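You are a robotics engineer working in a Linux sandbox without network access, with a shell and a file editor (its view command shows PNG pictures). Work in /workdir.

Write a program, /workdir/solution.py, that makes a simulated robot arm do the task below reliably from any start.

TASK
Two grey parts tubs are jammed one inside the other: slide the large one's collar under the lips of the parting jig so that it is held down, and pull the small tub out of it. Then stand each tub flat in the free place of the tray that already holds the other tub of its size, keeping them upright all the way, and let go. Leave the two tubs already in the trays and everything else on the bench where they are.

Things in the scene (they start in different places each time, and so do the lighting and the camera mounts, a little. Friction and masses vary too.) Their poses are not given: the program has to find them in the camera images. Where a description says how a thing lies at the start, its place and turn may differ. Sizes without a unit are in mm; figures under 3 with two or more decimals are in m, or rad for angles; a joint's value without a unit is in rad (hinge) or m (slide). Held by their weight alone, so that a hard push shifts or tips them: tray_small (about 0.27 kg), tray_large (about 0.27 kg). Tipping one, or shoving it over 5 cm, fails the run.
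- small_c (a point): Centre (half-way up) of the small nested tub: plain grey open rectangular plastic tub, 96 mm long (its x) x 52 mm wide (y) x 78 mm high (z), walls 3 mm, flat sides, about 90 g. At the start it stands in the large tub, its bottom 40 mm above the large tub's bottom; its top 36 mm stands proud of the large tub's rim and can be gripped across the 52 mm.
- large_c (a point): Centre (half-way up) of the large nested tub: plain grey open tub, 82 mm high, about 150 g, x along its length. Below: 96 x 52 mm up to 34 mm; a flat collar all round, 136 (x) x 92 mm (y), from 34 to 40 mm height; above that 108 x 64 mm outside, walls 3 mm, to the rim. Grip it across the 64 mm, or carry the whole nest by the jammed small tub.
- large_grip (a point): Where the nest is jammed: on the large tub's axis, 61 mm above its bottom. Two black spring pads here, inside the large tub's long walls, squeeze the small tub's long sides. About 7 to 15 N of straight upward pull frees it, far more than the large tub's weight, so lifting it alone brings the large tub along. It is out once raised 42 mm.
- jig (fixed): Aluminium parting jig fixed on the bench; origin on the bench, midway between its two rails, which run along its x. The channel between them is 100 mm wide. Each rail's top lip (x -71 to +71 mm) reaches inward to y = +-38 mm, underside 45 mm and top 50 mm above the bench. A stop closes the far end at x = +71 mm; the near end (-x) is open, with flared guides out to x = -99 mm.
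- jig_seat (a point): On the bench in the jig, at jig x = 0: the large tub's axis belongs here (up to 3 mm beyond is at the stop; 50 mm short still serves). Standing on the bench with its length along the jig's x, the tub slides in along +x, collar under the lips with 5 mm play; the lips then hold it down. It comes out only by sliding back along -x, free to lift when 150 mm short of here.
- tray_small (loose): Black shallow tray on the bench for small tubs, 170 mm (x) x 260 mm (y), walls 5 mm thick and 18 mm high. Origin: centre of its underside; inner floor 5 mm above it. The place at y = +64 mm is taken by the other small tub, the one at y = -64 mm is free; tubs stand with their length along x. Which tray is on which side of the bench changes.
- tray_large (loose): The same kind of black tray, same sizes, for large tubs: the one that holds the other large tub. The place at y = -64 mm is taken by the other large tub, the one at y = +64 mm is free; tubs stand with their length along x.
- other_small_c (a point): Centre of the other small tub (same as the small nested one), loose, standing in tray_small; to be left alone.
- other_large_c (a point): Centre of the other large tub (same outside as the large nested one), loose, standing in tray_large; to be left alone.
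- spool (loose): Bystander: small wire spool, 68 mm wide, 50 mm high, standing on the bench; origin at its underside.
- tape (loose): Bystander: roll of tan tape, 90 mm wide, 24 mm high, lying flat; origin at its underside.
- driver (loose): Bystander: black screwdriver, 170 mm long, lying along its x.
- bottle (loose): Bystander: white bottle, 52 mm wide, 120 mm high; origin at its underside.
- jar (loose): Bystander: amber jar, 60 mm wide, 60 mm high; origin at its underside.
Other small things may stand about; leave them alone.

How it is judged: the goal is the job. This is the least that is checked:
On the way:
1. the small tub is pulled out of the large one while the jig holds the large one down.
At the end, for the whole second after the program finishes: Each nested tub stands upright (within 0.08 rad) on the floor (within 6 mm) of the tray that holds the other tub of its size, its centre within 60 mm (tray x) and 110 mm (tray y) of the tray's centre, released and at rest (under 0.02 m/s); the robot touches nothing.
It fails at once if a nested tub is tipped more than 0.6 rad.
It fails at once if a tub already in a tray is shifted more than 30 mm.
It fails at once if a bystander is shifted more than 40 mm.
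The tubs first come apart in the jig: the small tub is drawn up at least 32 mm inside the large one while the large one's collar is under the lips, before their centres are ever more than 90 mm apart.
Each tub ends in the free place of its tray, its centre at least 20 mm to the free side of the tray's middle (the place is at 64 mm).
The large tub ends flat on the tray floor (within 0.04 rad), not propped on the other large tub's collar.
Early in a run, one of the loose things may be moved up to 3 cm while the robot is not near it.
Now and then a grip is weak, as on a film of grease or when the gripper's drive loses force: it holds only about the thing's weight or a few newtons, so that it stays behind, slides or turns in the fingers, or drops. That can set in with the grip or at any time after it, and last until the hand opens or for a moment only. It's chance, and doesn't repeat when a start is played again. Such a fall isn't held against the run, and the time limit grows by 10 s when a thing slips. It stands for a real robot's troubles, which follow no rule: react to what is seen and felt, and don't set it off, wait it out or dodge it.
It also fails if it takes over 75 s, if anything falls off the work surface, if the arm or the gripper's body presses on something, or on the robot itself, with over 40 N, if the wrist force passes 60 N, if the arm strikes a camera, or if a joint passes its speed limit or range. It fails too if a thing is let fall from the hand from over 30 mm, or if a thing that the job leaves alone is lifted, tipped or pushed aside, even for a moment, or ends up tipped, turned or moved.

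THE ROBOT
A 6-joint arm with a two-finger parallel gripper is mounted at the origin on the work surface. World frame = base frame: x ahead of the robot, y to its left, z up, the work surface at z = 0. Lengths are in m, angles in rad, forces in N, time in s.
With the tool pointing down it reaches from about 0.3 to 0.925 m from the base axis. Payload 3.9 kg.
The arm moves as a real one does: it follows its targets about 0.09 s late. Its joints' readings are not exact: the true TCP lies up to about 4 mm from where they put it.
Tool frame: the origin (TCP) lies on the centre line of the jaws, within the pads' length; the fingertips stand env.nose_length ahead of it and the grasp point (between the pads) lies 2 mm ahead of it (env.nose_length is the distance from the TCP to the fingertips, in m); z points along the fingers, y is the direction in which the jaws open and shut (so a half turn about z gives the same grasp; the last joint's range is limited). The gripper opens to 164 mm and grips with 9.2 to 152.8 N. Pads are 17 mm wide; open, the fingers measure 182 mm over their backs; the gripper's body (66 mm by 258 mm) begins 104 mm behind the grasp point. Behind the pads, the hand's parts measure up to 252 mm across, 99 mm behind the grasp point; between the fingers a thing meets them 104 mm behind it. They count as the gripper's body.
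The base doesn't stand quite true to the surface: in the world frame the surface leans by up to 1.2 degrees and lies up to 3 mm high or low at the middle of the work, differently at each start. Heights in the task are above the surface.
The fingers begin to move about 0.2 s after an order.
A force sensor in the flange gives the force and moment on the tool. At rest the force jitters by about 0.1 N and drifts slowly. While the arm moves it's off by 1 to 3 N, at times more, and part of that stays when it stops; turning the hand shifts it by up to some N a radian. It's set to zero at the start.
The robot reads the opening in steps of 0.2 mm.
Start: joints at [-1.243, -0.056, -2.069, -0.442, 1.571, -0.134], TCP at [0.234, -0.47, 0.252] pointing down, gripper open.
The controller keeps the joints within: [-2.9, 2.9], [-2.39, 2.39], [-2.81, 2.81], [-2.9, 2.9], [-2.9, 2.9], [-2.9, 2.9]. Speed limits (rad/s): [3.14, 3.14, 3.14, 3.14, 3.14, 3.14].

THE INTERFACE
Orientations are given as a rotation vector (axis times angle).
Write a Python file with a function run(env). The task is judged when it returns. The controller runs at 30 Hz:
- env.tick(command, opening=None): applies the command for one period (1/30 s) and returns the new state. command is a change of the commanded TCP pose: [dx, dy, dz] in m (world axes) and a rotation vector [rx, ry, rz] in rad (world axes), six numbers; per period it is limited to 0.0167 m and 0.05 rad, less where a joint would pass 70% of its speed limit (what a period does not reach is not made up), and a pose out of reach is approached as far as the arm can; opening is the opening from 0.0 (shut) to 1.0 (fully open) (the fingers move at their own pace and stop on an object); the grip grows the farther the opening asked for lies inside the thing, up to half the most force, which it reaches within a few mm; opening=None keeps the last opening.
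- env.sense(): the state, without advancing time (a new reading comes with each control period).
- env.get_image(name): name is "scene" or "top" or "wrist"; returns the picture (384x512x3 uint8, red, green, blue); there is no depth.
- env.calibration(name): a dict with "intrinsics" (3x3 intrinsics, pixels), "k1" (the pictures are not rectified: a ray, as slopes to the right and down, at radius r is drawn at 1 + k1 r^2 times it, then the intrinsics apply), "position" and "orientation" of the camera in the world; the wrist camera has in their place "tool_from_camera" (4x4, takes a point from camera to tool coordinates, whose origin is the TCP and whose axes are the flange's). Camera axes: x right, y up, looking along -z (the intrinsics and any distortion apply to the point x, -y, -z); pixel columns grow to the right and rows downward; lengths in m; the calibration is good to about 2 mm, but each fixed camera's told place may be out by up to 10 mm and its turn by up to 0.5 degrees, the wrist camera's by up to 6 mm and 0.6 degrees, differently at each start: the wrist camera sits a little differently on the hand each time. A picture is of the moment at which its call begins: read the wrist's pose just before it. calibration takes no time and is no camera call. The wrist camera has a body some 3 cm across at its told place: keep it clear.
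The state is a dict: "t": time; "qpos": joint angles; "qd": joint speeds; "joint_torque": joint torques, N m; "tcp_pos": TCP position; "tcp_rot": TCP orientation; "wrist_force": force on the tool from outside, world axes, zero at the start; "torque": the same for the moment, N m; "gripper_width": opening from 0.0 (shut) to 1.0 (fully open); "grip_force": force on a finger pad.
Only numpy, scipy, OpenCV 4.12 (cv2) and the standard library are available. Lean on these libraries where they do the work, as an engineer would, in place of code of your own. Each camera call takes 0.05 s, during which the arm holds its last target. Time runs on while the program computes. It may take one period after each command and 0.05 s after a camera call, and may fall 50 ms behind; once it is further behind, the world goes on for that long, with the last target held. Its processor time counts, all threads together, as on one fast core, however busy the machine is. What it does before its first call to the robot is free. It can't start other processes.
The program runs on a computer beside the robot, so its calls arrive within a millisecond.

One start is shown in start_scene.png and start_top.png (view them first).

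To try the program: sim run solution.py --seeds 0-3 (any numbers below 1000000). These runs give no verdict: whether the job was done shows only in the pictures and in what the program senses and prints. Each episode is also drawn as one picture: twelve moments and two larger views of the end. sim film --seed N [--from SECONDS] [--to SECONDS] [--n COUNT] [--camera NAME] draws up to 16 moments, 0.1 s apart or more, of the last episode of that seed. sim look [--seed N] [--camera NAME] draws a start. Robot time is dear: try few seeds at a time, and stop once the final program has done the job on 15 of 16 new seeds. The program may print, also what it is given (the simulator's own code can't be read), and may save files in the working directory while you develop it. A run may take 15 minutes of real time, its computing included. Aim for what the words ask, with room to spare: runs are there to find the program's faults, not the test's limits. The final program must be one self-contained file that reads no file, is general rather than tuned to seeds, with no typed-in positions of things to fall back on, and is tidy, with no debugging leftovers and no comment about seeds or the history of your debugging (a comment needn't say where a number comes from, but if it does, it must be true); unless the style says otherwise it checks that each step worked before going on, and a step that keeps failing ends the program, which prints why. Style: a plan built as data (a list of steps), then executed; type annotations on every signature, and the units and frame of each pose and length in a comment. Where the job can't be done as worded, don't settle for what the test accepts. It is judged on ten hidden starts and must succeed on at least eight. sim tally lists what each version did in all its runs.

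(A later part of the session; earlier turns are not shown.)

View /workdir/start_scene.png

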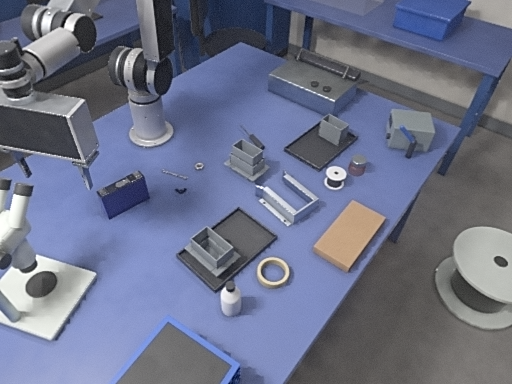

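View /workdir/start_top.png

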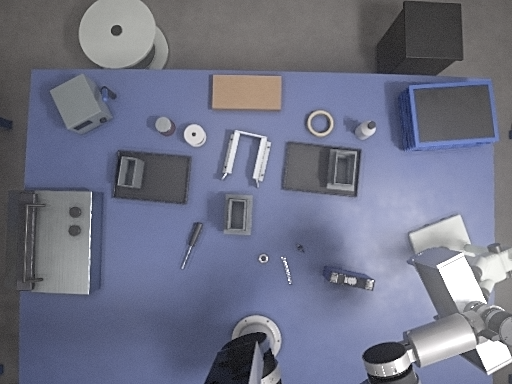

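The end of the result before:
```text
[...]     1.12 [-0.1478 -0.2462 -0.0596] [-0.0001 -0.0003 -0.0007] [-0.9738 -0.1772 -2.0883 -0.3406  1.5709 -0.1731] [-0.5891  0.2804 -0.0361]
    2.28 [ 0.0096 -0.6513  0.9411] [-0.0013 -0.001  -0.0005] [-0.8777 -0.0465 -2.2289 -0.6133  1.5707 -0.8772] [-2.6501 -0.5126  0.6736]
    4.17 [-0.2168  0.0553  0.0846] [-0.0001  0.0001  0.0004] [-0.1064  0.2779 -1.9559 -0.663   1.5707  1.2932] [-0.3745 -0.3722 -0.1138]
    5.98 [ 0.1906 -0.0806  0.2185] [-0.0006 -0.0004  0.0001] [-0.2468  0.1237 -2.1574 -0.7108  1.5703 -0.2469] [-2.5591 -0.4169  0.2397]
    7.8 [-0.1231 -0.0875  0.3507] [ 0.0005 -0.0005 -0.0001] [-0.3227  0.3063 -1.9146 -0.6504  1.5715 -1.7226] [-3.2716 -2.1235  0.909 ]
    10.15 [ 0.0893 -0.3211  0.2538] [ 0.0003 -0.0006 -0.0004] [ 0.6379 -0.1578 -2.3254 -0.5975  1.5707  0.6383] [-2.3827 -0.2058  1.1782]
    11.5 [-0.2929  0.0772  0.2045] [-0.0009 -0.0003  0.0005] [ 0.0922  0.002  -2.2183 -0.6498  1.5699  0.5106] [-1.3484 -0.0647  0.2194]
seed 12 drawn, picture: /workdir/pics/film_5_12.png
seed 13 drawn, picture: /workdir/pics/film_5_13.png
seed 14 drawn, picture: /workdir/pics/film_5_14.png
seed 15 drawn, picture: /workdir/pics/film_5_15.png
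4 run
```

```bash
cd /workdir; ls d/s*; python3 -c "
import cv2,numpy as np,pickle,glob
F=sorted(glob.glob('d/s*.pkl'))
R=[]
for f in F:
    D=pickle.load(open(f,'rb')); I=[v[2][:250,:,::-1] for v in D['views']]
    print(D['wrist'][0]['tool_from_camera'][:3,3],D['wrist'][0]['intrinsics'][0],D['wrist'][0]['k1'])
    R+=[np.hstack(I[:3]),np.hstack(I[3:])]
cv2.imwrite('m.png',np.vstack(R))
D=pickle.load(open(F[0],'rb'))
cv2.imwrite('m2.png',np.vstack([np.hstack([cv2.resize(D['views'][i][2][30:240,130:370,::-1],None,fx=3.3,fy=3.3,interpolation=cv2.INTER_CUBIC) for i in r]) for r in ((1,2),(3,5))]))
"
```

View /workdir/m.png

View /workdir/m2.png

```text
d/s0_685_85.pkl
d/s1_635_100.pkl
d/s2_635_115.pkl
d/s3_660_140.pkl
[ 0.06746818  0.00557003 -0.21946696] [277.54500836   0.         250.78822871] 0.015494402022113253
[ 0.06746953  0.00556994 -0.21946793] [277.54500836   0.         250.78822871] 0.015494402022113253
[ 0.06746713  0.00556856 -0.21947165] [277.54500836   0.         250.78822871] 0.015494402022113253
[ 0.06746764  0.00556998 -0.21946685] [277.54500836   0.         250.78822871] 0.015494402022113253
```

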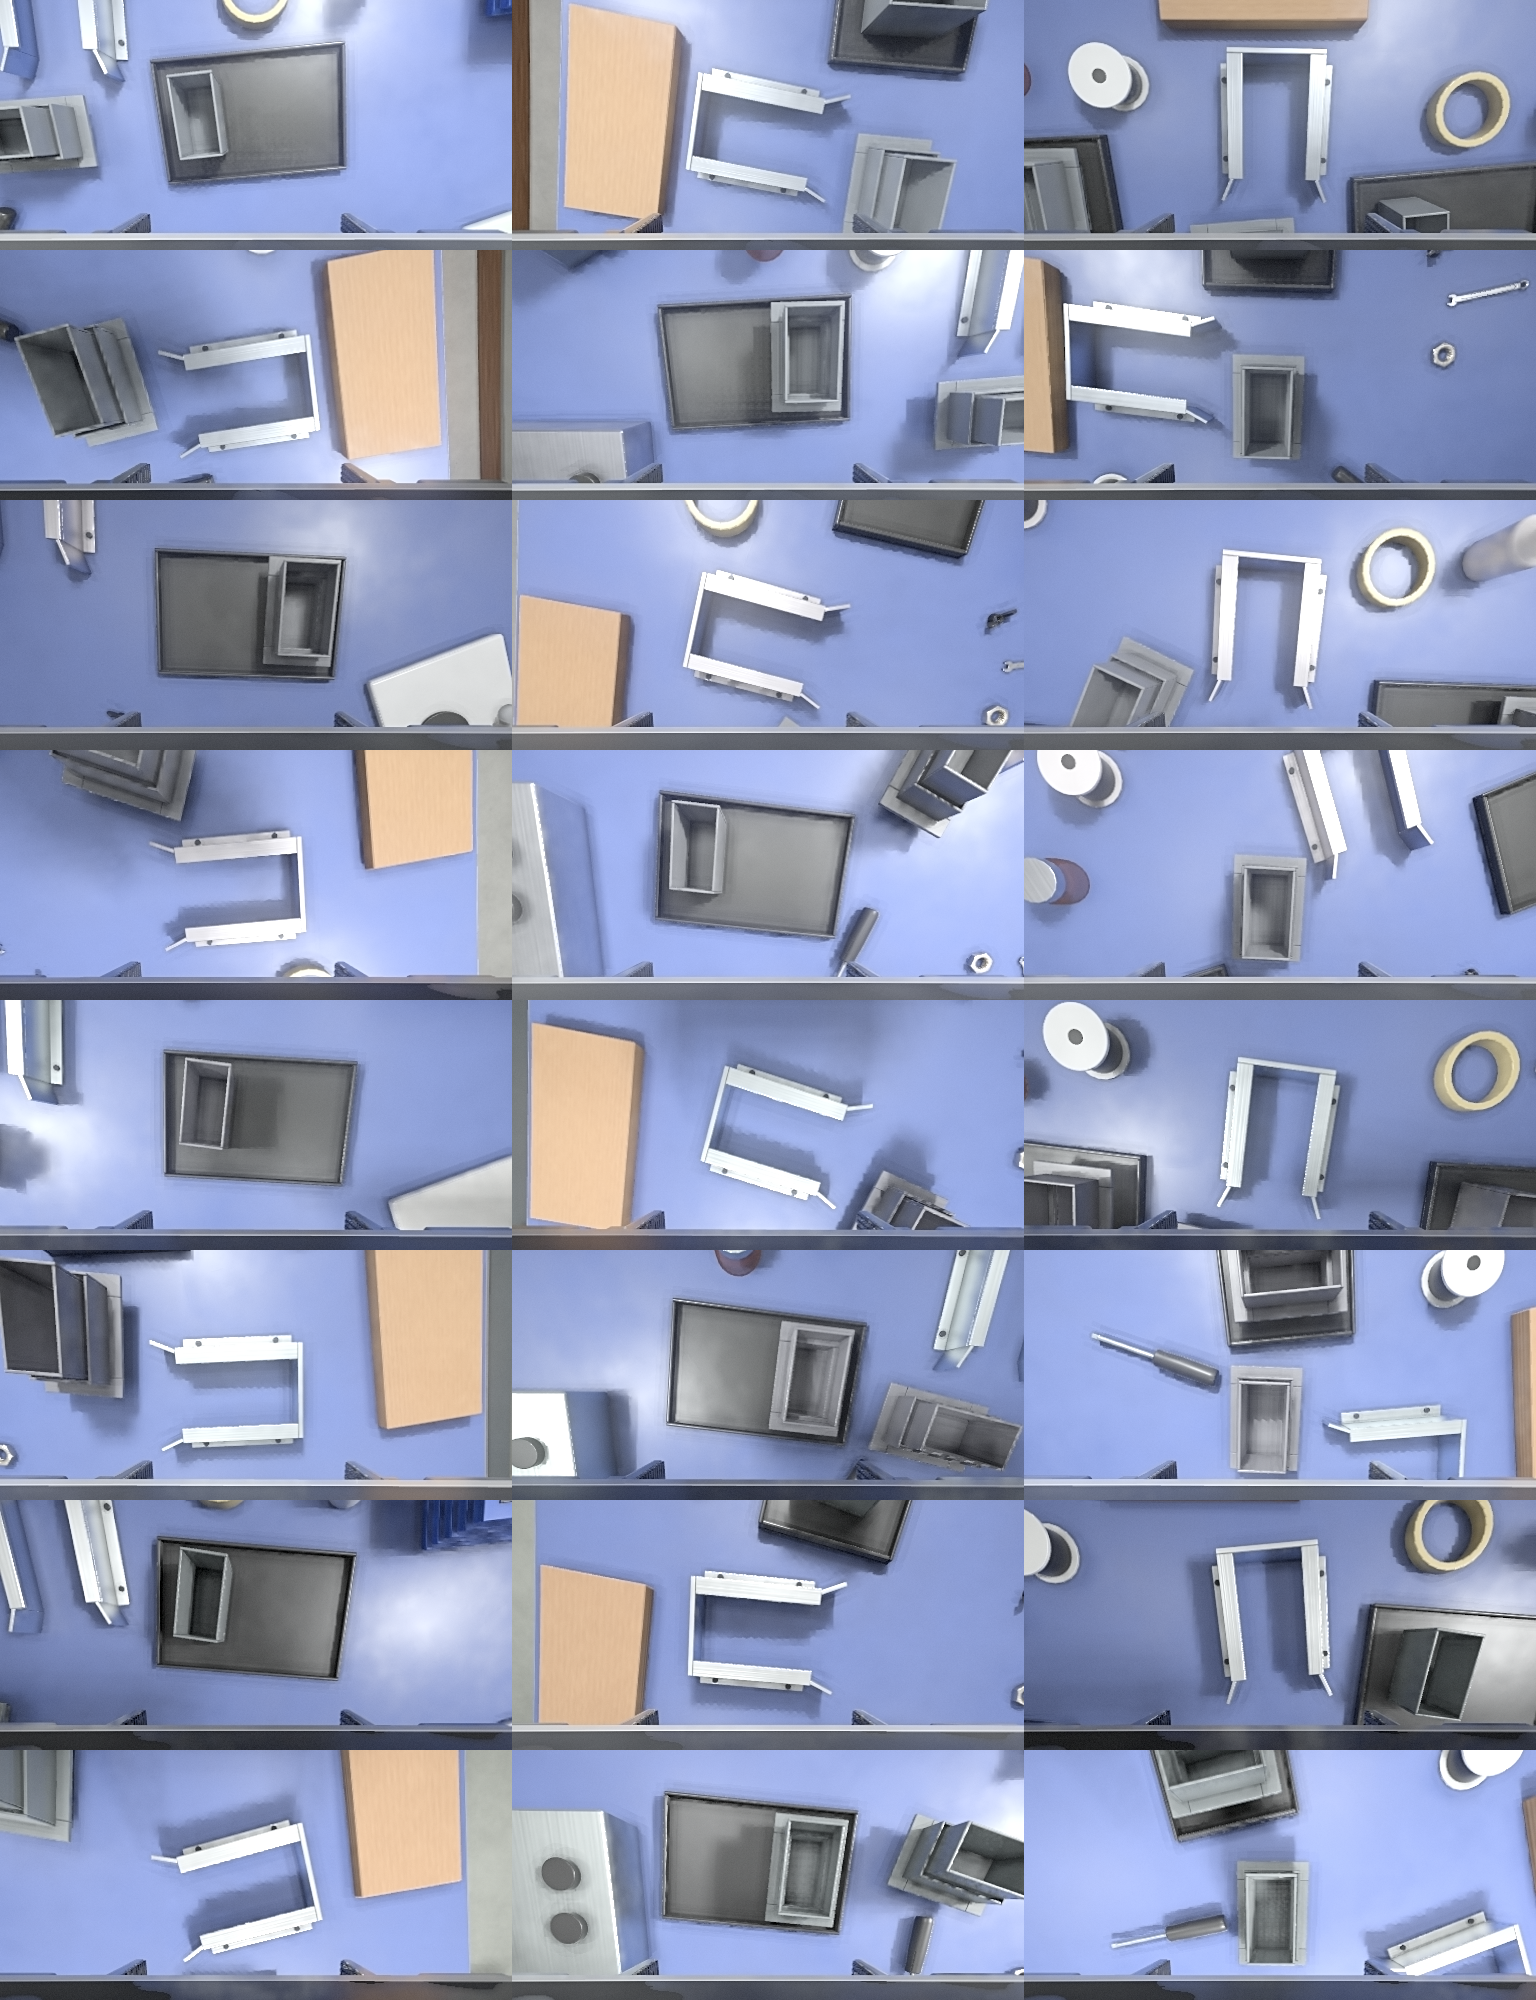

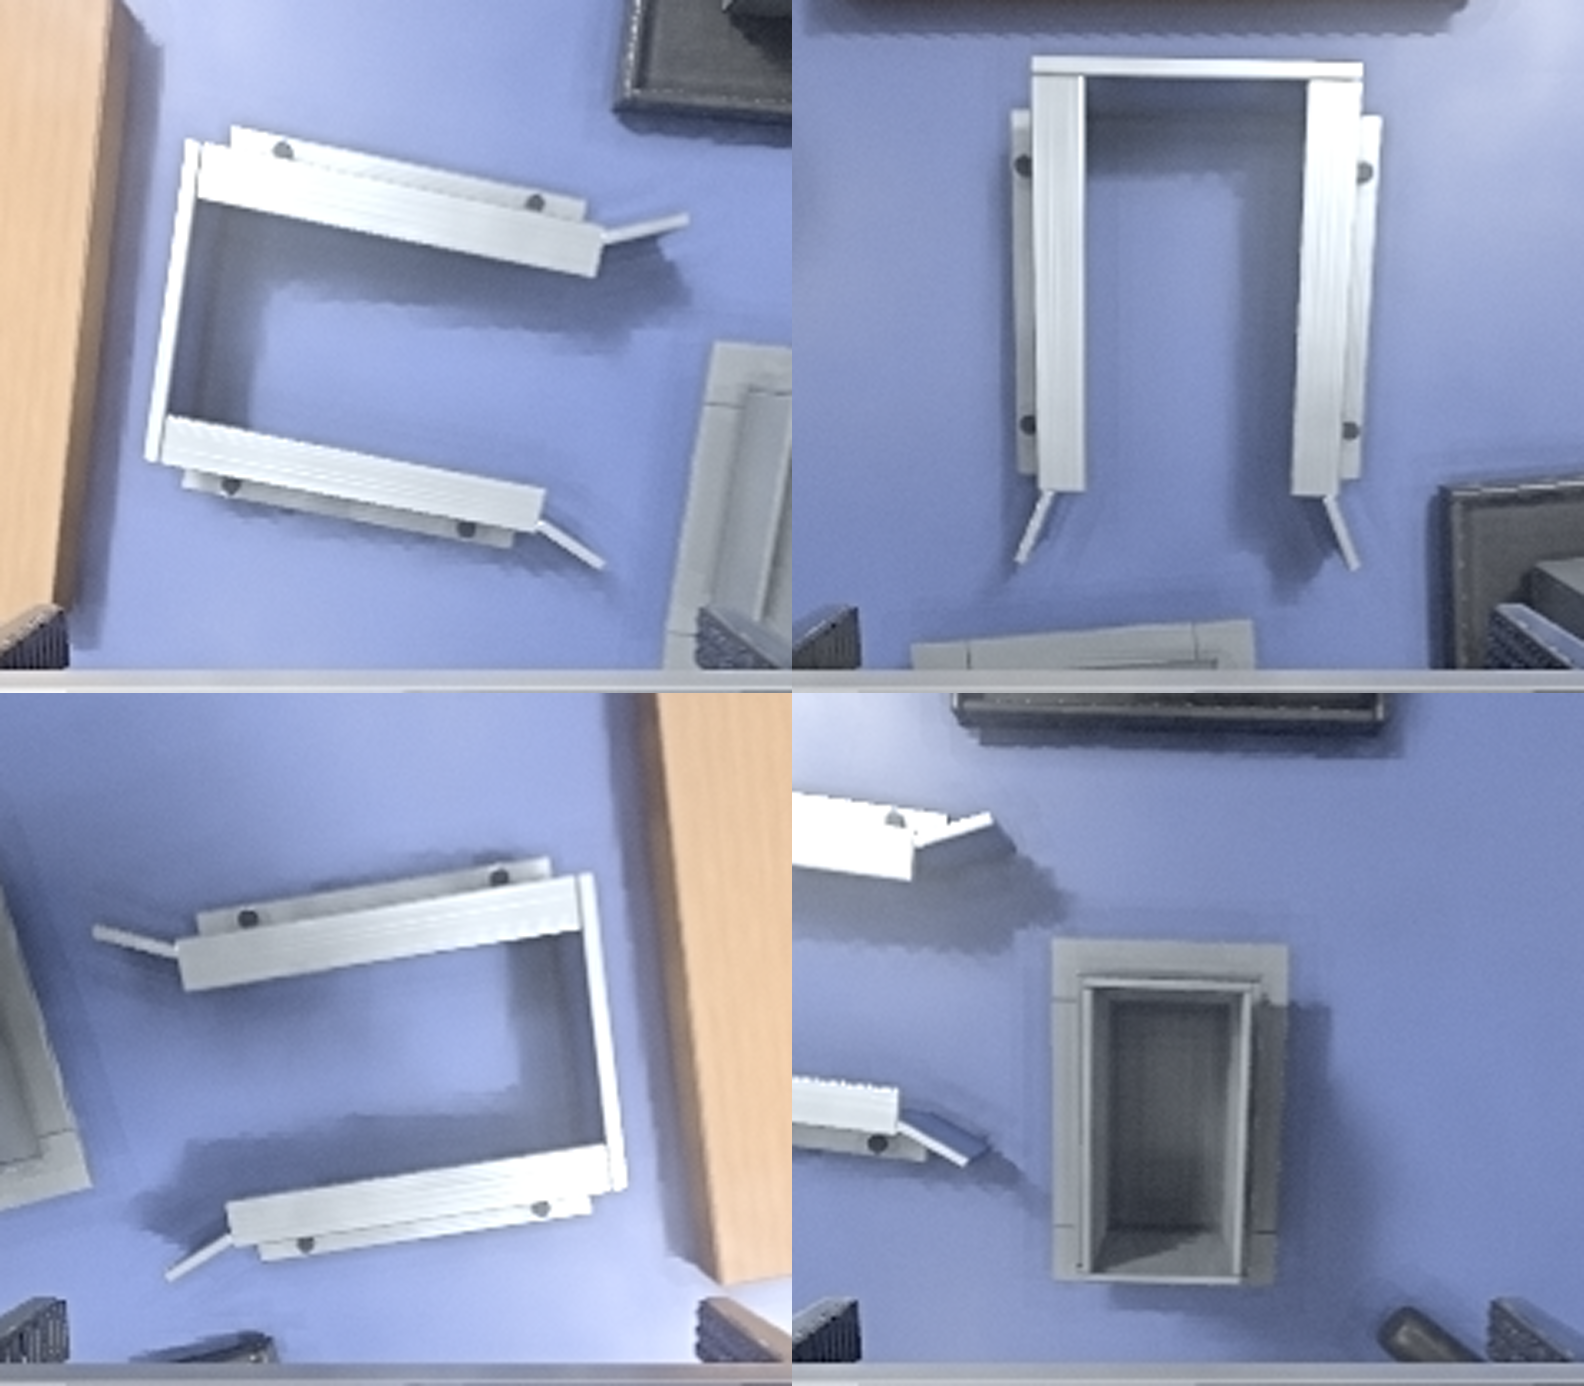

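```bash
cd /workdir; cat > a_vision.py <<'E'
"""Part two jammed tubs in the jig and stand each one in its tray.

Units: metres, radians, newtons and seconds, unless a comment says otherwise.
Frames:
  world  the robot's base frame.
  bench  the world frame tilted and shifted onto the work surface (z = 0 on it), as measured in the survey.
  own    a thing's frame: origin at the centre of its underside, x along its length, z up.
  tool   origin at the TCP, z along the fingers, y across the jaws.
A "place" is [x, y, z, yaw] in the bench frame: of a thing's own frame, or of the TCP with the tool pointing
straight at the bench and its x at that yaw. A "frame" is a 4x4 transform.
"""
from __future__ import annotations

from dataclasses import dataclass, field
from functools import partial
from typing import Any, Callable, Sequence

import cv2
import numpy as np
from scipy.optimize import least_squares
from scipy.spatial.transform import Rotation

Array = np.ndarray
cv2.setNumThreads(1)


class StepFailed(Exception):
    """A step did not have the effect that it should have had."""


# ---------------------------------------------------------------------------------------------- geometry

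def rigid(shift: Sequence[float], turn: Sequence[float]) -> Array:
    """Frame from a translation (m) and a rotation vector (rad), both in the parent frame."""
    frame = np.eye(4)
    frame[:3, :3] = cv2.Rodrigues(np.asarray(turn, float))[0]
    frame[:3, 3] = shift
    return frame


def frame_of(place: Array) -> Array:
    """bench_from_own frame(s) of one place or of an array of places (m, rad; bench frame)."""
    place = np.asarray(place, float)
    frame = np.zeros(place.shape[:-1] + (4, 4))
    frame[..., 0, 0] = frame[..., 1, 1] = np.cos(place[..., 3])
    frame[..., 1, 0] = np.sin(place[..., 3])
    frame[..., 0, 1] = -frame[..., 1, 0]
    frame[..., 2, 2] = frame[..., 3, 3] = 1.0
    frame[..., :3, 3] = place[..., :3]
    return frame


def apply(frame: Array, points: Array) -> Array:
    """Take points (m, N x 3) from the child to the parent of one frame, or of each of several."""
    return points @ np.swapaxes(frame[..., :3, :3], -1, -2) + frame[..., None, :3, 3]


def offset(place: Array, x: float = 0.0, y: float = 0.0, z: float = 0.0) -> Array:
    """The place (bench frame) moved by x, y, z (m) along its own axes."""
    return np.r_[apply(frame_of(place), np.array([[x, y, z]]))[0], place[3]]


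def wrap_half(angle: float) -> float:
    """The angle (rad) brought within a quarter turn of zero by half turns, which leave a tub unchanged."""
    return (angle + np.pi / 2) % np.pi - np.pi / 2


def relative(place: Array, base: Array) -> Array:
    """A place (bench frame) as [x, y, z, yaw] (m, rad) in the own frame of `base`, up to half turns."""
    return np.r_[apply(np.linalg.inv(frame_of(base)), place[None, :3])[0], wrap_half(place[3] - base[3])]


def grid(*axes: Sequence[float]) -> Array:
    """Every combination of the values on the given axes, one per row."""
    return np.stack(np.meshgrid(*axes, indexing="ij"), -1).reshape(-1, len(axes))


def span(half: float, step: float) -> Array:
    """Values from about -half to +half, `step` apart, zero included."""
    count = round(half / step)
    return np.arange(-count, count + 1) * step


# ---------------------------------------------------------------------------------------------- shapes

@dataclass(frozen=True)
class Shape:
    """What the cameras look for, in the thing's own frame (m)."""
    points: Array   # N x 3: samples on the edges of upward faces
    normals: Array  # N x 3: level unit vectors pointing off the face
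    boxes: Array    # M x 2 x 3: low and high corners of the boxes that make up the solid
    shiny: bool     # brighter than the bench, so that brightness rather than colour shows its outline


def edge(start: Sequence[float], end: Sequence[float], normal: Sequence[float], pitch: float) -> Array:
    """Rows of [point, normal] about `pitch` apart along an edge (mm, own frame), keeping off its ends."""
    count = max(2, round(np.linalg.norm(np.subtract(end, start)) / pitch))
    share = (np.arange(count)[:, None] + 0.75) / (count + 0.5)
    return np.c_[np.add(start, share * np.subtract(end, start)), np.tile([*normal, 0.0], (count, 1))]


def loop(length: float, width: float, z: float, side: int, pitch: float) -> Array:
    """Edge rows round a centred rectangle (mm, own frame); normals point out (side 1) or in (side -1)."""
    x, y = length / 2, width / 2
    return np.vstack([edge((s * x, -y, z), (s * x, y, z), (s * side, 0), pitch) for s in (1, -1)]
                     + [edge((-x, s * y, z), (x, s * y, z), (0, s * side), pitch) for s in (1, -1)])


def block(length: float, width: float, low: float, high: float) -> list[list[float]]:
    """Corners of a centred box (mm, own frame)."""
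    return [[-length / 2, -width / 2, low], [length / 2, width / 2, high]]


def shape(edges: list[Array], boxes: list[list[list[float]]], shiny: bool = False) -> Shape:
    """A Shape (m) from edge rows and boxes in mm (own frame)."""
    rows = np.vstack(edges)
    return Shape(rows[:, :3] / 1000, rows[:, 3:], np.array(boxes, float) / 1000, shiny)


# All in mm, own frames.
COLLAR_EDGES = loop(136, 92, 40, 1, 8)
LARGE_BOXES = [block(96, 52, 0, 34), block(136, 92, 34, 40), block(108, 64, 40, 82)]
SMALL = shape([loop(90, 46, 78, -1, 6), loop(96, 52, 78, 1, 8)], [block(96, 52, 0, 78)])
LARGE = shape([loop(102, 58, 82, -1, 6), loop(108, 64, 82, 1, 12), COLLAR_EDGES], LARGE_BOXES)
NEST = shape([loop(90, 46, 118, -1, 6), COLLAR_EDGES], LARGE_BOXES + [block(96, 52, 82, 118)])
TRAY = shape([loop(170, 260, 18, 1, 12)], [block(170, 260, 0, 18)])
JIG = shape([edge((-71, s * 38, 50), (71, s * 38, 50), (0, -s), 5) for s in (1, -1)]
            + [edge((-71, s * 38, 50), (-71, s * 50, 50), (-1, 0), 3) for s in (1, -1)]
            + [edge((71, -38, 50), (71, 38, 50), (-1, 0), 6)],
            [[[-71, 38, 45], [71, 58, 50]], [[-71, -58, 45], [71, -38, 50]], [[71, -58, 0], [79, 58, 50]],
             [[-99, 50, 0], [71, 74, 44]], [[-99, -74, 0], [71, -50, 44]]], shiny=True)
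SHAPES = {"jig": JIG, "nest": NEST, "small": SMALL, "large": LARGE, "small tray": TRAY, "large tray": TRAY,
          "other small": SMALL, "other large": LARGE}

Solid = tuple[Shape, Array]  # a shape and its bench_from_own frame


# ---------------------------------------------------------------------------------------------- pictures

@dataclass(frozen=True)
class Lens:
    """A camera's intrinsics (pixels) and radial distortion."""
    intrinsics: Array
    k1: float

    def project(self, points: Array) -> Array:
        """Pixels (column, row) of points (m, camera frame)."""
        slopes = points[..., :2] / points[..., 2:] * np.array([-1, 1], points.dtype)
        slopes = slopes * (1 + self.k1 * (slopes[..., :1] ** 2 + slopes[..., 1:] ** 2))
        matrix = self.intrinsics.astype(points.dtype)
        return slopes * matrix.diagonal()[:2] + matrix[:2, 2]


@dataclass(frozen=True)
class View:
    """One wrist picture."""
    tool: Array    # world_from_tool frame when it was taken
    slopes: Array  # 2 x rows x columns x 2: gradients (levels per pixel) of darkness and of blueness


@dataclass(frozen=True)
class Sight:
    """The edge samples of a shape that a view can see (m, own frame) and the cue that shows each one."""
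    points: Array
    normals: Array
    cues: Array  # 0: it gets darker off the edge; 1: it gets bluer, as the bench lies behind


HAND_ROW = 226      # pixels: from this row down the wrist camera sees the gripper's body
EDGE_SLOPE = 4.0    # levels per pixel: a gradient that counts as a clear edge


def make_view(picture: Array, tool: Array) -> View:
    """Gradient images of a wrist picture taken at `tool` (world_from_tool frame), blank where the hand is."""
    colour = cv2.GaussianBlur(picture.astype(np.float32), (0, 0), 0.9)
    cues = (-(colour[..., 0] + colour[..., 1]) / 2, colour[..., 2] - colour[..., 0])
    slopes = np.stack([np.dstack([cv2.Sobel(cue, -1, 1, 0), cv2.Sobel(cue, -1, 0, 1)]) / 8 for cue in cues])
    slopes[:, HAND_ROW:] = 0
    slopes[:, 0] = slopes[:, :, 0] = slopes[:, :, -1] = 0
    return View(tool, slopes)


def first_hit(eye: Array, targets: Array, solids: Sequence[Solid]) -> Array:
    """Share of the way from the eye to each target (m, bench frame) at which its ray meets a solid, or inf."""
    nearest = np.full(len(targets), np.inf)
    for solid, frame in solids:
        inverse = np.linalg.inv(frame)
        origin = apply(inverse, eye[None])
        rays = apply(inverse, targets) - origin + 1e-12
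        shares = (solid.boxes[:, :, None] - origin) / rays
        enter, leave = shares.min(1).max(-1), shares.max(1).min(-1)
        nearest = np.minimum(nearest, np.where(enter < leave, enter, np.inf).min(0))
    return nearest


@dataclass
class Eye:
    """The wrist camera: finds shapes by matching their edges with a picture's gradients."""
    lens: Lens
    mount: Array                                              # tool_from_camera frame
    bench: Array = field(default_factory=partial(np.eye, 4))  # world_from_bench frame

    def camera_from_bench(self, view: View) -> Array:
        """Frame that takes bench points to the camera of this view."""
        return np.linalg.inv(view.tool @ self.mount) @ self.bench

    def sight(self, view: View, target: Shape, frame: Array, others: Sequence[Solid]) -> Sight:
        """The unhidden edge samples of a shape at `frame` (bench_from_own)."""
        camera = self.camera_from_bench(view)
        beside = apply(frame, target.points + 0.0015 * target.normals + [0, 0, 0.0005])
        hit = first_hit(np.linalg.inv(camera)[:3, 3], beside, [(target, frame), *others])
        pixels = self.lens.project(apply(camera, beside))
        seen = (hit > 1) & (pixels > 3).all(1) & (pixels < [view.slopes.shape[2] - 4, HAND_ROW - 3]).all(1)
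        return Sight(target.points[seen], target.normals[seen], (np.isinf(hit[seen]) & (not target.shiny)) * 1)

    def scores(self, view: View, sight: Sight, frames: Array) -> Array:
        """For each bench_from_own frame, about the share of the edge samples that lie on a clear edge."""
        rows, columns = view.slopes.shape[1:3]
        poses = (self.camera_from_bench(view) @ frames).astype(np.float32)
        pixels = np.rint(self.lens.project(apply(poses, sight.points.astype(np.float32)))).astype(np.int32)
        index = (sight.cues * rows + pixels[..., 1].clip(0, rows - 1)) * columns + pixels[..., 0].clip(0, columns - 1)
        slopes = view.slopes.reshape(-1, 2).take(index, 0)
        normals = sight.normals.astype(np.float32) @ np.swapaxes(poses[:, :2, :3], 1, 2)
        across = slopes[..., 0] * normals[..., 0] - slopes[..., 1] * normals[..., 1]
        return np.tanh(across.clip(-1, None) / EDGE_SLOPE).sum(1) / max(len(sight.points), 20)

    def match(self, view: View, sight: Sight, frame: Array, reach: float) -> tuple[Array, Array, Array]:
        """Edges within `reach` pixels of the samples: their points (m, own frame), pixels and image normals."""
        pose = self.camera_from_bench(view) @ frame
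        pixels = self.lens.project(apply(pose, sight.points))
        along = self.lens.project(apply(pose, sight.points + 0.001 * np.cross([0, 0, 1], sight.normals))) - pixels
        normals = np.c_[-along[:, 1], along[:, 0]] / np.linalg.norm(along, axis=1, keepdims=True)
        steps = span(reach, 0.125)
        probes = (pixels[:, None] + steps[:, None] * normals[:, None]).astype(np.float32)
        slopes = np.stack([cv2.remap(cue, probes, None, cv2.INTER_CUBIC) for cue in view.slopes])
        across = (slopes[sight.cues, np.arange(len(pixels))] * normals[:, None]).sum(-1)
        best = across.argmax(1)
        clear = (across.max(1) > EDGE_SLOPE / 2) & (best > 0) & (best < len(steps) - 1)
        return sight.points[clear], (pixels + steps[best, None] * normals)[clear], normals[clear]

    def misfit(self, view: View, matches: tuple[Array, Array, Array], frame: Array) -> Array:
        """Distances (pixels) of a shape's edges at `frame` (bench_from_own) from the edges matched to them."""
        points, pixels, normals = matches
        return ((self.lens.project(apply(self.camera_from_bench(view) @ frame, points)) - pixels) * normals).sum(1)

    def fit(self, view: View, target: Shape, others: Sequence[Solid], frames_of: Callable[[Array], Array],
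            trials: Array, scale: Array) -> tuple[Array, float]:
        """Best of the trial parameter rows, refined, and its score.

        `frames_of` makes bench_from_own frames of parameters; `scale` is how far (m or rad) the refinement
        may be expected to change each parameter.
        """
        sight = self.sight(view, target, frames_of(np.median(trials, axis=0)), others)
        if len(sight.points) < 12:
            return trials[0], 0.0
        rough = np.concatenate([self.scores(view, sight, frames_of(part))
                                for part in np.array_split(trials, 1 + len(trials) // 1000)])
        best = trials[rough.argmax()]
        for reach in (3.0, 2.0):
            sight = self.sight(view, target, frames_of(best), others)
            if len(sight.points) < 12:
                return best, 0.0
            matches = self.match(view, sight, frames_of(best), reach)
            change = least_squares(lambda p: np.r_[self.misfit(view, matches, frames_of(best + p * scale)), p / 2],
                                   np.zeros(len(scale)), loss="soft_l1", f_scale=0.4, max_nfev=8).x
            best = best + change * scale
        return best, float(self.scores(view, sight, frames_of(best)[None])[0])

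    def find(self, view: View, target: Shape, others: Sequence[Solid], guess: Array, reach: float, turn: float,
             rises: Sequence[float] = (0.0,)) -> tuple[Array, float]:
        """Place and score of an upright shape within `reach` (m) and `turn` (rad) of `guess` (bench frame).

        `rises` (m) are the heights above the guess to try; with only one, the height is taken as known.
        """
        turn_step = 0.004 / np.abs(target.points[:, :2]).max()
        trials = guess + grid(span(reach, 0.003), span(reach, 0.003), rises, span(turn, turn_step))
        scale = np.array([0.003, 0.003, 0.003 if len(rises) > 1 else 1e-6, 0.05])
        return self.fit(view, target, others, frame_of, trials, scale)

    def calibrate(self, shots: Sequence[tuple[View, str]], places: dict[str, Array]) -> float:
        """Adjust the mount, the bench plane and the places (bench frame) together to fit all the shots.

        Returns the median misfit in pixels.
        """
        names = sorted({name for _, name in shots})
        # Expected errors: mount shift (m) and turn (rad); bench height (m) and lean (rad); x, y, yaw of each thing.
        scale = np.r_[[0.003] * 3, [0.006] * 3, 0.003, 0.012, 0.012, [0.03, 0.03, 0.2] * len(names)]
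        middle = np.r_[np.mean([places[name][:2] for name in names], axis=0), 0.0]
        told, first = self.mount, {name: places[name] for name in names}

        def adopt(weights: Array) -> None:
            change = weights * scale
            self.mount = told @ rigid(change[:3], change[3:6])
            self.bench = rigid(middle + [0, 0, change[6]], [*change[7:9], 0]) @ rigid(-middle, [0, 0, 0])
            for name, (x, y, yaw) in zip(names, change[9:].reshape(-1, 3)):
                places[name] = first[name] + [x, y, 0, yaw]

        def misfits(weights: Array, matches: list[tuple[Array, Array, Array]]) -> Array:
            adopt(weights)
            return np.concatenate([self.misfit(view, found, frame_of(places[name]))
                                   for (view, name), found in zip(shots, matches)] + [weights])

        def matched(view: View, name: str, place: Array) -> tuple[Array, Array, Array]:
            others = [(SHAPES[other], frame_of(at + place - places[name] * 1.0 if False else at)) for other, at in places.items() if other != name]
            return self.match(view, self.sight(view, SHAPES[name], frame_of(place), others), frame_of(place), 2.5)

        def alone(view: View, name: str) -> Array:
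            others = [(SHAPES[other], frame_of(at)) for other, at in places.items() if other != name]
            return self.find(view, SHAPES[name], others, places[name], 0.021, 0.03, (-0.008, 0.0, 0.008))[0]

        weights = np.zeros(len(scale))
        matches = [matched(view, name, alone(view, name)) for view, name in shots]
        for loss in ("linear", "soft_l1"):
            weights = least_squares(misfits, weights, args=(matches,), loss=loss, f_scale=0.5, max_nfev=6).x
            adopt(weights)
            matches = [matched(view, name, places[name]) for view, name in shots]
        self.dbg = weights * scale
        return float(np.median(np.abs(misfits(weights, matches))))
E
cat > t2.py <<'E'
from a_vision import *
import pickle,glob,time
np.set_printoptions(precision=4,suppress=True,linewidth=170)
def draw(eye,img,view,items,Z=3):
    im=cv2.resize(img[:232,100:412,::-1],None,fx=Z,fy=Z,interpolation=cv2.INTER_CUBIC)
    for i,(sh,fr) in enumerate(items):
        s=eye.sight(view,sh,fr,items[:i]+items[i+1:])
        for p,c in zip(eye.lens.project(apply(eye.camera_from_bench(view)@fr,s.points)),s.cues):
            cv2.circle(im,(int((p[0]-100+.5)*Z),int((p[1]+.5)*Z)),1,(0,0,255) if c==0 else (0,255,0),-1)
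    return im
if __name__=='__main__':
  for k,f in enumerate(sorted(glob.glob('d/s*.pkl'))):
    D=pickle.load(open(f,'rb'));c=D['wrist'][0]
    eye=Eye(Lens(c['intrinsics'],c['k1']),c['tool_from_camera'])
    V=[make_view(im,rigid(s['tcp_pos'],s['tcp_rot'])) for _,s,im in D['views']]
    t1,t2,j,n=[np.array([a[0],a[1],0,a[2]]) for a in D['coarse']]
    t1,t2=sorted([t1,t2],key=lambda t:t[1])
    t=time.process_time();P={}
    T=[]
    for v,tr in((V[0],t1),(V[4],t2)):
        p,s=eye.find(v,TRAY,[],tr,.045,.1);print('tray',p,s)
        r={}
        for nm,sh in(('small',SMALL),('large',LARGE)):
            r[nm]=max((eye.find(v,sh,[(TRAY,frame_of(p))],offset(p,0,y,.005),.018,.1) for y in(-.064,.064)),key=lambda a:a[1])
            print('   ',nm,relative(r[nm][0],p),r[nm][1])
        T.append((p,r,v))
    T.sort(key=lambda a:a[1]['large'][1]-a[1]['small'][1]);shots=[]
    for nm,(p,r,v) in zip(('small','large'),T): P[nm+' tray']=p;P['other '+nm]=r[nm][0];shots+=[(v,nm+' tray')]
    for v in V[1:4]: P['jig'],s=eye.find(v,JIG,[],j,.04,.1);print('jig',P['jig'],s);shots.append((v,'jig'))
    P['nest'],s=eye.find(V[5],NEST,[],n,.045,.15);print('nest',P['nest'],s);shots.append((V[5],'nest'))
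    print('t',time.process_time()-t);t=time.process_time()
    print(eye.calibrate(shots,P),eye.dbg[:9],time.process_time()-t)
    for v,nm in shots:
        p,s=eye.find(v,SHAPES[nm],[(SHAPES[o],frame_of(a)) for o,a in P.items() if o!=nm],P[nm],.006,.03,(-.003,0,.003));print(nm,relative(p,P[nm]),s)
    I=[draw(eye,D['views'][i][2],V[i],[(SHAPES[o],frame_of(a)) for o,a in P.items()],2) for i in range(6)]
    cv2.imwrite(f'o{k}.png',np.vstack([np.hstack(I[:3]),np.hstack(I[3:])]))
E
OMP_NUM_THREADS=1 python3 t2.py
```

View /workdir/o2.png

```text
tray [ 0.5403 -0.2028  0.      0.087 ] 0.9292733073234558
    small [0.001  0.067  0.005  0.0258] 0.9977767467498779
    large [-0.005   0.0592  0.005   0.0226] 0.5295622944831848
tray [0.5765 0.3918 0.     0.0515] 0.9467983245849609
    small [0.0176 0.0813 0.005  0.0018] 0.4818916916847229
    large [ 0.0028 -0.0654  0.005  -0.0321] 0.980559229850769
jig [ 0.6891  0.0419  0.     -0.0213] 0.9998434782028198
jig [ 0.6877  0.0391  0.     -0.0217] 0.9990907311439514
jig [ 0.6895  0.0368  0.     -0.019 ] 0.9997867941856384
nest [ 0.5144  0.0822  0.     -1.4947] 0.9468135833740234
t 0.23190495000000005
0.12500000000000133 [ 0.0002  0.0022 -0.001   0.002   0.0012  0.0008  0.0015 -0.0061 -0.0134] 0.14650637999999994
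small tray [ 0.      0.     -0.      0.0003] 0.9410616755485535
large tray [ 0.     -0.     -0.0001 -0.0002] 0.9465499520301819
jig [-0.0001  0.0001  0.0005 -0.001 ] 0.9999966025352478
jig [ 0.0001 -0.      0.0004 -0.0012] 0.9999980330467224
jig [-0.0001 -0.      0.0003  0.0023] 0.9999980926513672
nest [-0.0001  0.     -0.0007  0.0002] 0.9449904561042786
tray [ 0.4674 -0.3375 -0.     -0.0419] 0.9114004969596863
    small [-0.0079 -0.076   0.005  -0.0084] 0.47670984268188477
    large [ 0.0071 -0.069   0.005  -0.011 ] 0.8148090839385986
tray [ 0.4179  0.3376  0.     -0.1188] 0.8752750754356384
    small [0.0097 0.0632 0.005  0.0143] 0.892365038394928
    large [0.0146 0.0568 0.005  0.0141] 0.473929762840271
jig [ 0.639  -0.0645  0.     -0.0874] 0.9999983906745911
jig [ 0.6314 -0.0608  0.     -0.0878] 0.9999998211860657
jig [ 0.6262 -0.0677  0.     -0.0861] 0.9999849200248718
nest [ 0.5376  0.1018  0.     -0.469 ] 0.8970879912376404
t 0.21803863899999998
0.1250000000000035 [ 0.0026 -0.0004 -0.0015  0.0068 -0.011  -0.0006  0.0013  0.0143 -0.0021] 0.14902649
small tray [ 0.      0.     -0.0001 -0.0002] 0.9701016545295715
large tray [ 0.0001  0.     -0.0002 -0.0001] 0.9193510413169861
jig [-0.0001  0.0001  0.0005 -0.0006] 0.9999992251396179
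jig [ 0.0001  0.     -0.0001 -0.0004] 0.9999998807907104
jig [-0.0001 -0.      0.0007  0.0013] 0.9999942779541016
nest [-0.     -0.     -0.0006 -0.0005] 0.9442307353019714
tray [ 0.4934 -0.3295  0.     -0.0581] 0.9713000059127808
    small [ 0.0103  0.0632  0.005  -0.0676] 0.9978554248809814
    large [-0.0074 -0.0752  0.005   0.0015] 0.44378361105918884
tray [ 0.5224  0.326   0.     -0.1209] 0.8647162914276123
    small [-0.0073 -0.0566  0.005   0.0161] 0.7793962955474854
    large [-0.0001 -0.0642  0.005   0.0023] 0.881501317024231
jig [ 0.617   0.0079  0.     -0.1265] 0.9999110102653503
jig [ 0.6216  0.0052  0.     -0.1273] 0.9999508261680603
jig [ 0.6246  0.009   0.     -0.1262] 0.9999820590019226
nest [0.4551 0.105  0.     1.3229] 0.9766737818717957
t 0.21923988999999988
0.12499999999999722 [-0.0017  0.0003 -0.002  -0.0012  0.0062  0.0009  0.0022  0.0058  0.0096] 0.14715293000000007
small tray [-0.      0.      0.0001 -0.    ] 0.9758076071739197
large tray [ 0.     -0.      0.0001 -0.    ] 0.9362574815750122
jig [-0.0001  0.      0.0002 -0.0001] 0.9999998211860657
jig [ 0.0002 -0.     -0.0004 -0.0006] 0.9999998211860657
jig [-0.0001 -0.     -0.0002  0.0014] 0.9999998807907104
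nest [-0.     -0.      0.0001  0.0001] 0.9902195334434509
tray [ 0.5922 -0.2863  0.     -0.0788] 0.8009798526763916
    small [ 0.006   0.0649  0.005  -0.063 ] 0.7853977680206299
    large [-0.0007  0.07    0.005  -0.0406] 0.461061030626297
tray [ 0.4446  0.3883  0.     -0.0945] 0.9878209233283997
    small [-0.01   -0.0588  0.005   0.0014] 0.5630857348442078
    large [-0.0031 -0.0655  0.005  -0.0055] 0.9645776748657227
jig [ 0.6673 -0.035   0.      0.0828] 0.8985604643821716
jig [ 0.6673 -0.0325  0.      0.0852] 0.9118399620056152
jig [ 0.6638 -0.0325  0.      0.0838] 0.9223195910453796
nest [0.4403 0.1342 0.     1.2505] 0.9763736724853516
t 0.23326313000000032
0.12500000000000305 [ 0.     -0.0001 -0.0029 -0.0014 -0.0046  0.0002  0.0025 -0.0093 -0.0113] 0.1499985800000001
small tray [ 0.      0.     -0.0001  0.0002] 0.971816897392273
large tray [ 0.      0.     -0.0004  0.0001] 0.9880804419517517
jig [-0.0001  0.      0.0001 -0.0008] 0.9999998807907104
jig [ 0.0002 -0.     -0.0001  0.0008] 1.0
jig [-0.0001 -0.      0.0002 -0.0005] 1.0
nest [ 0.0001 -0.      0.0006 -0.0008] 0.9823569059371948
```

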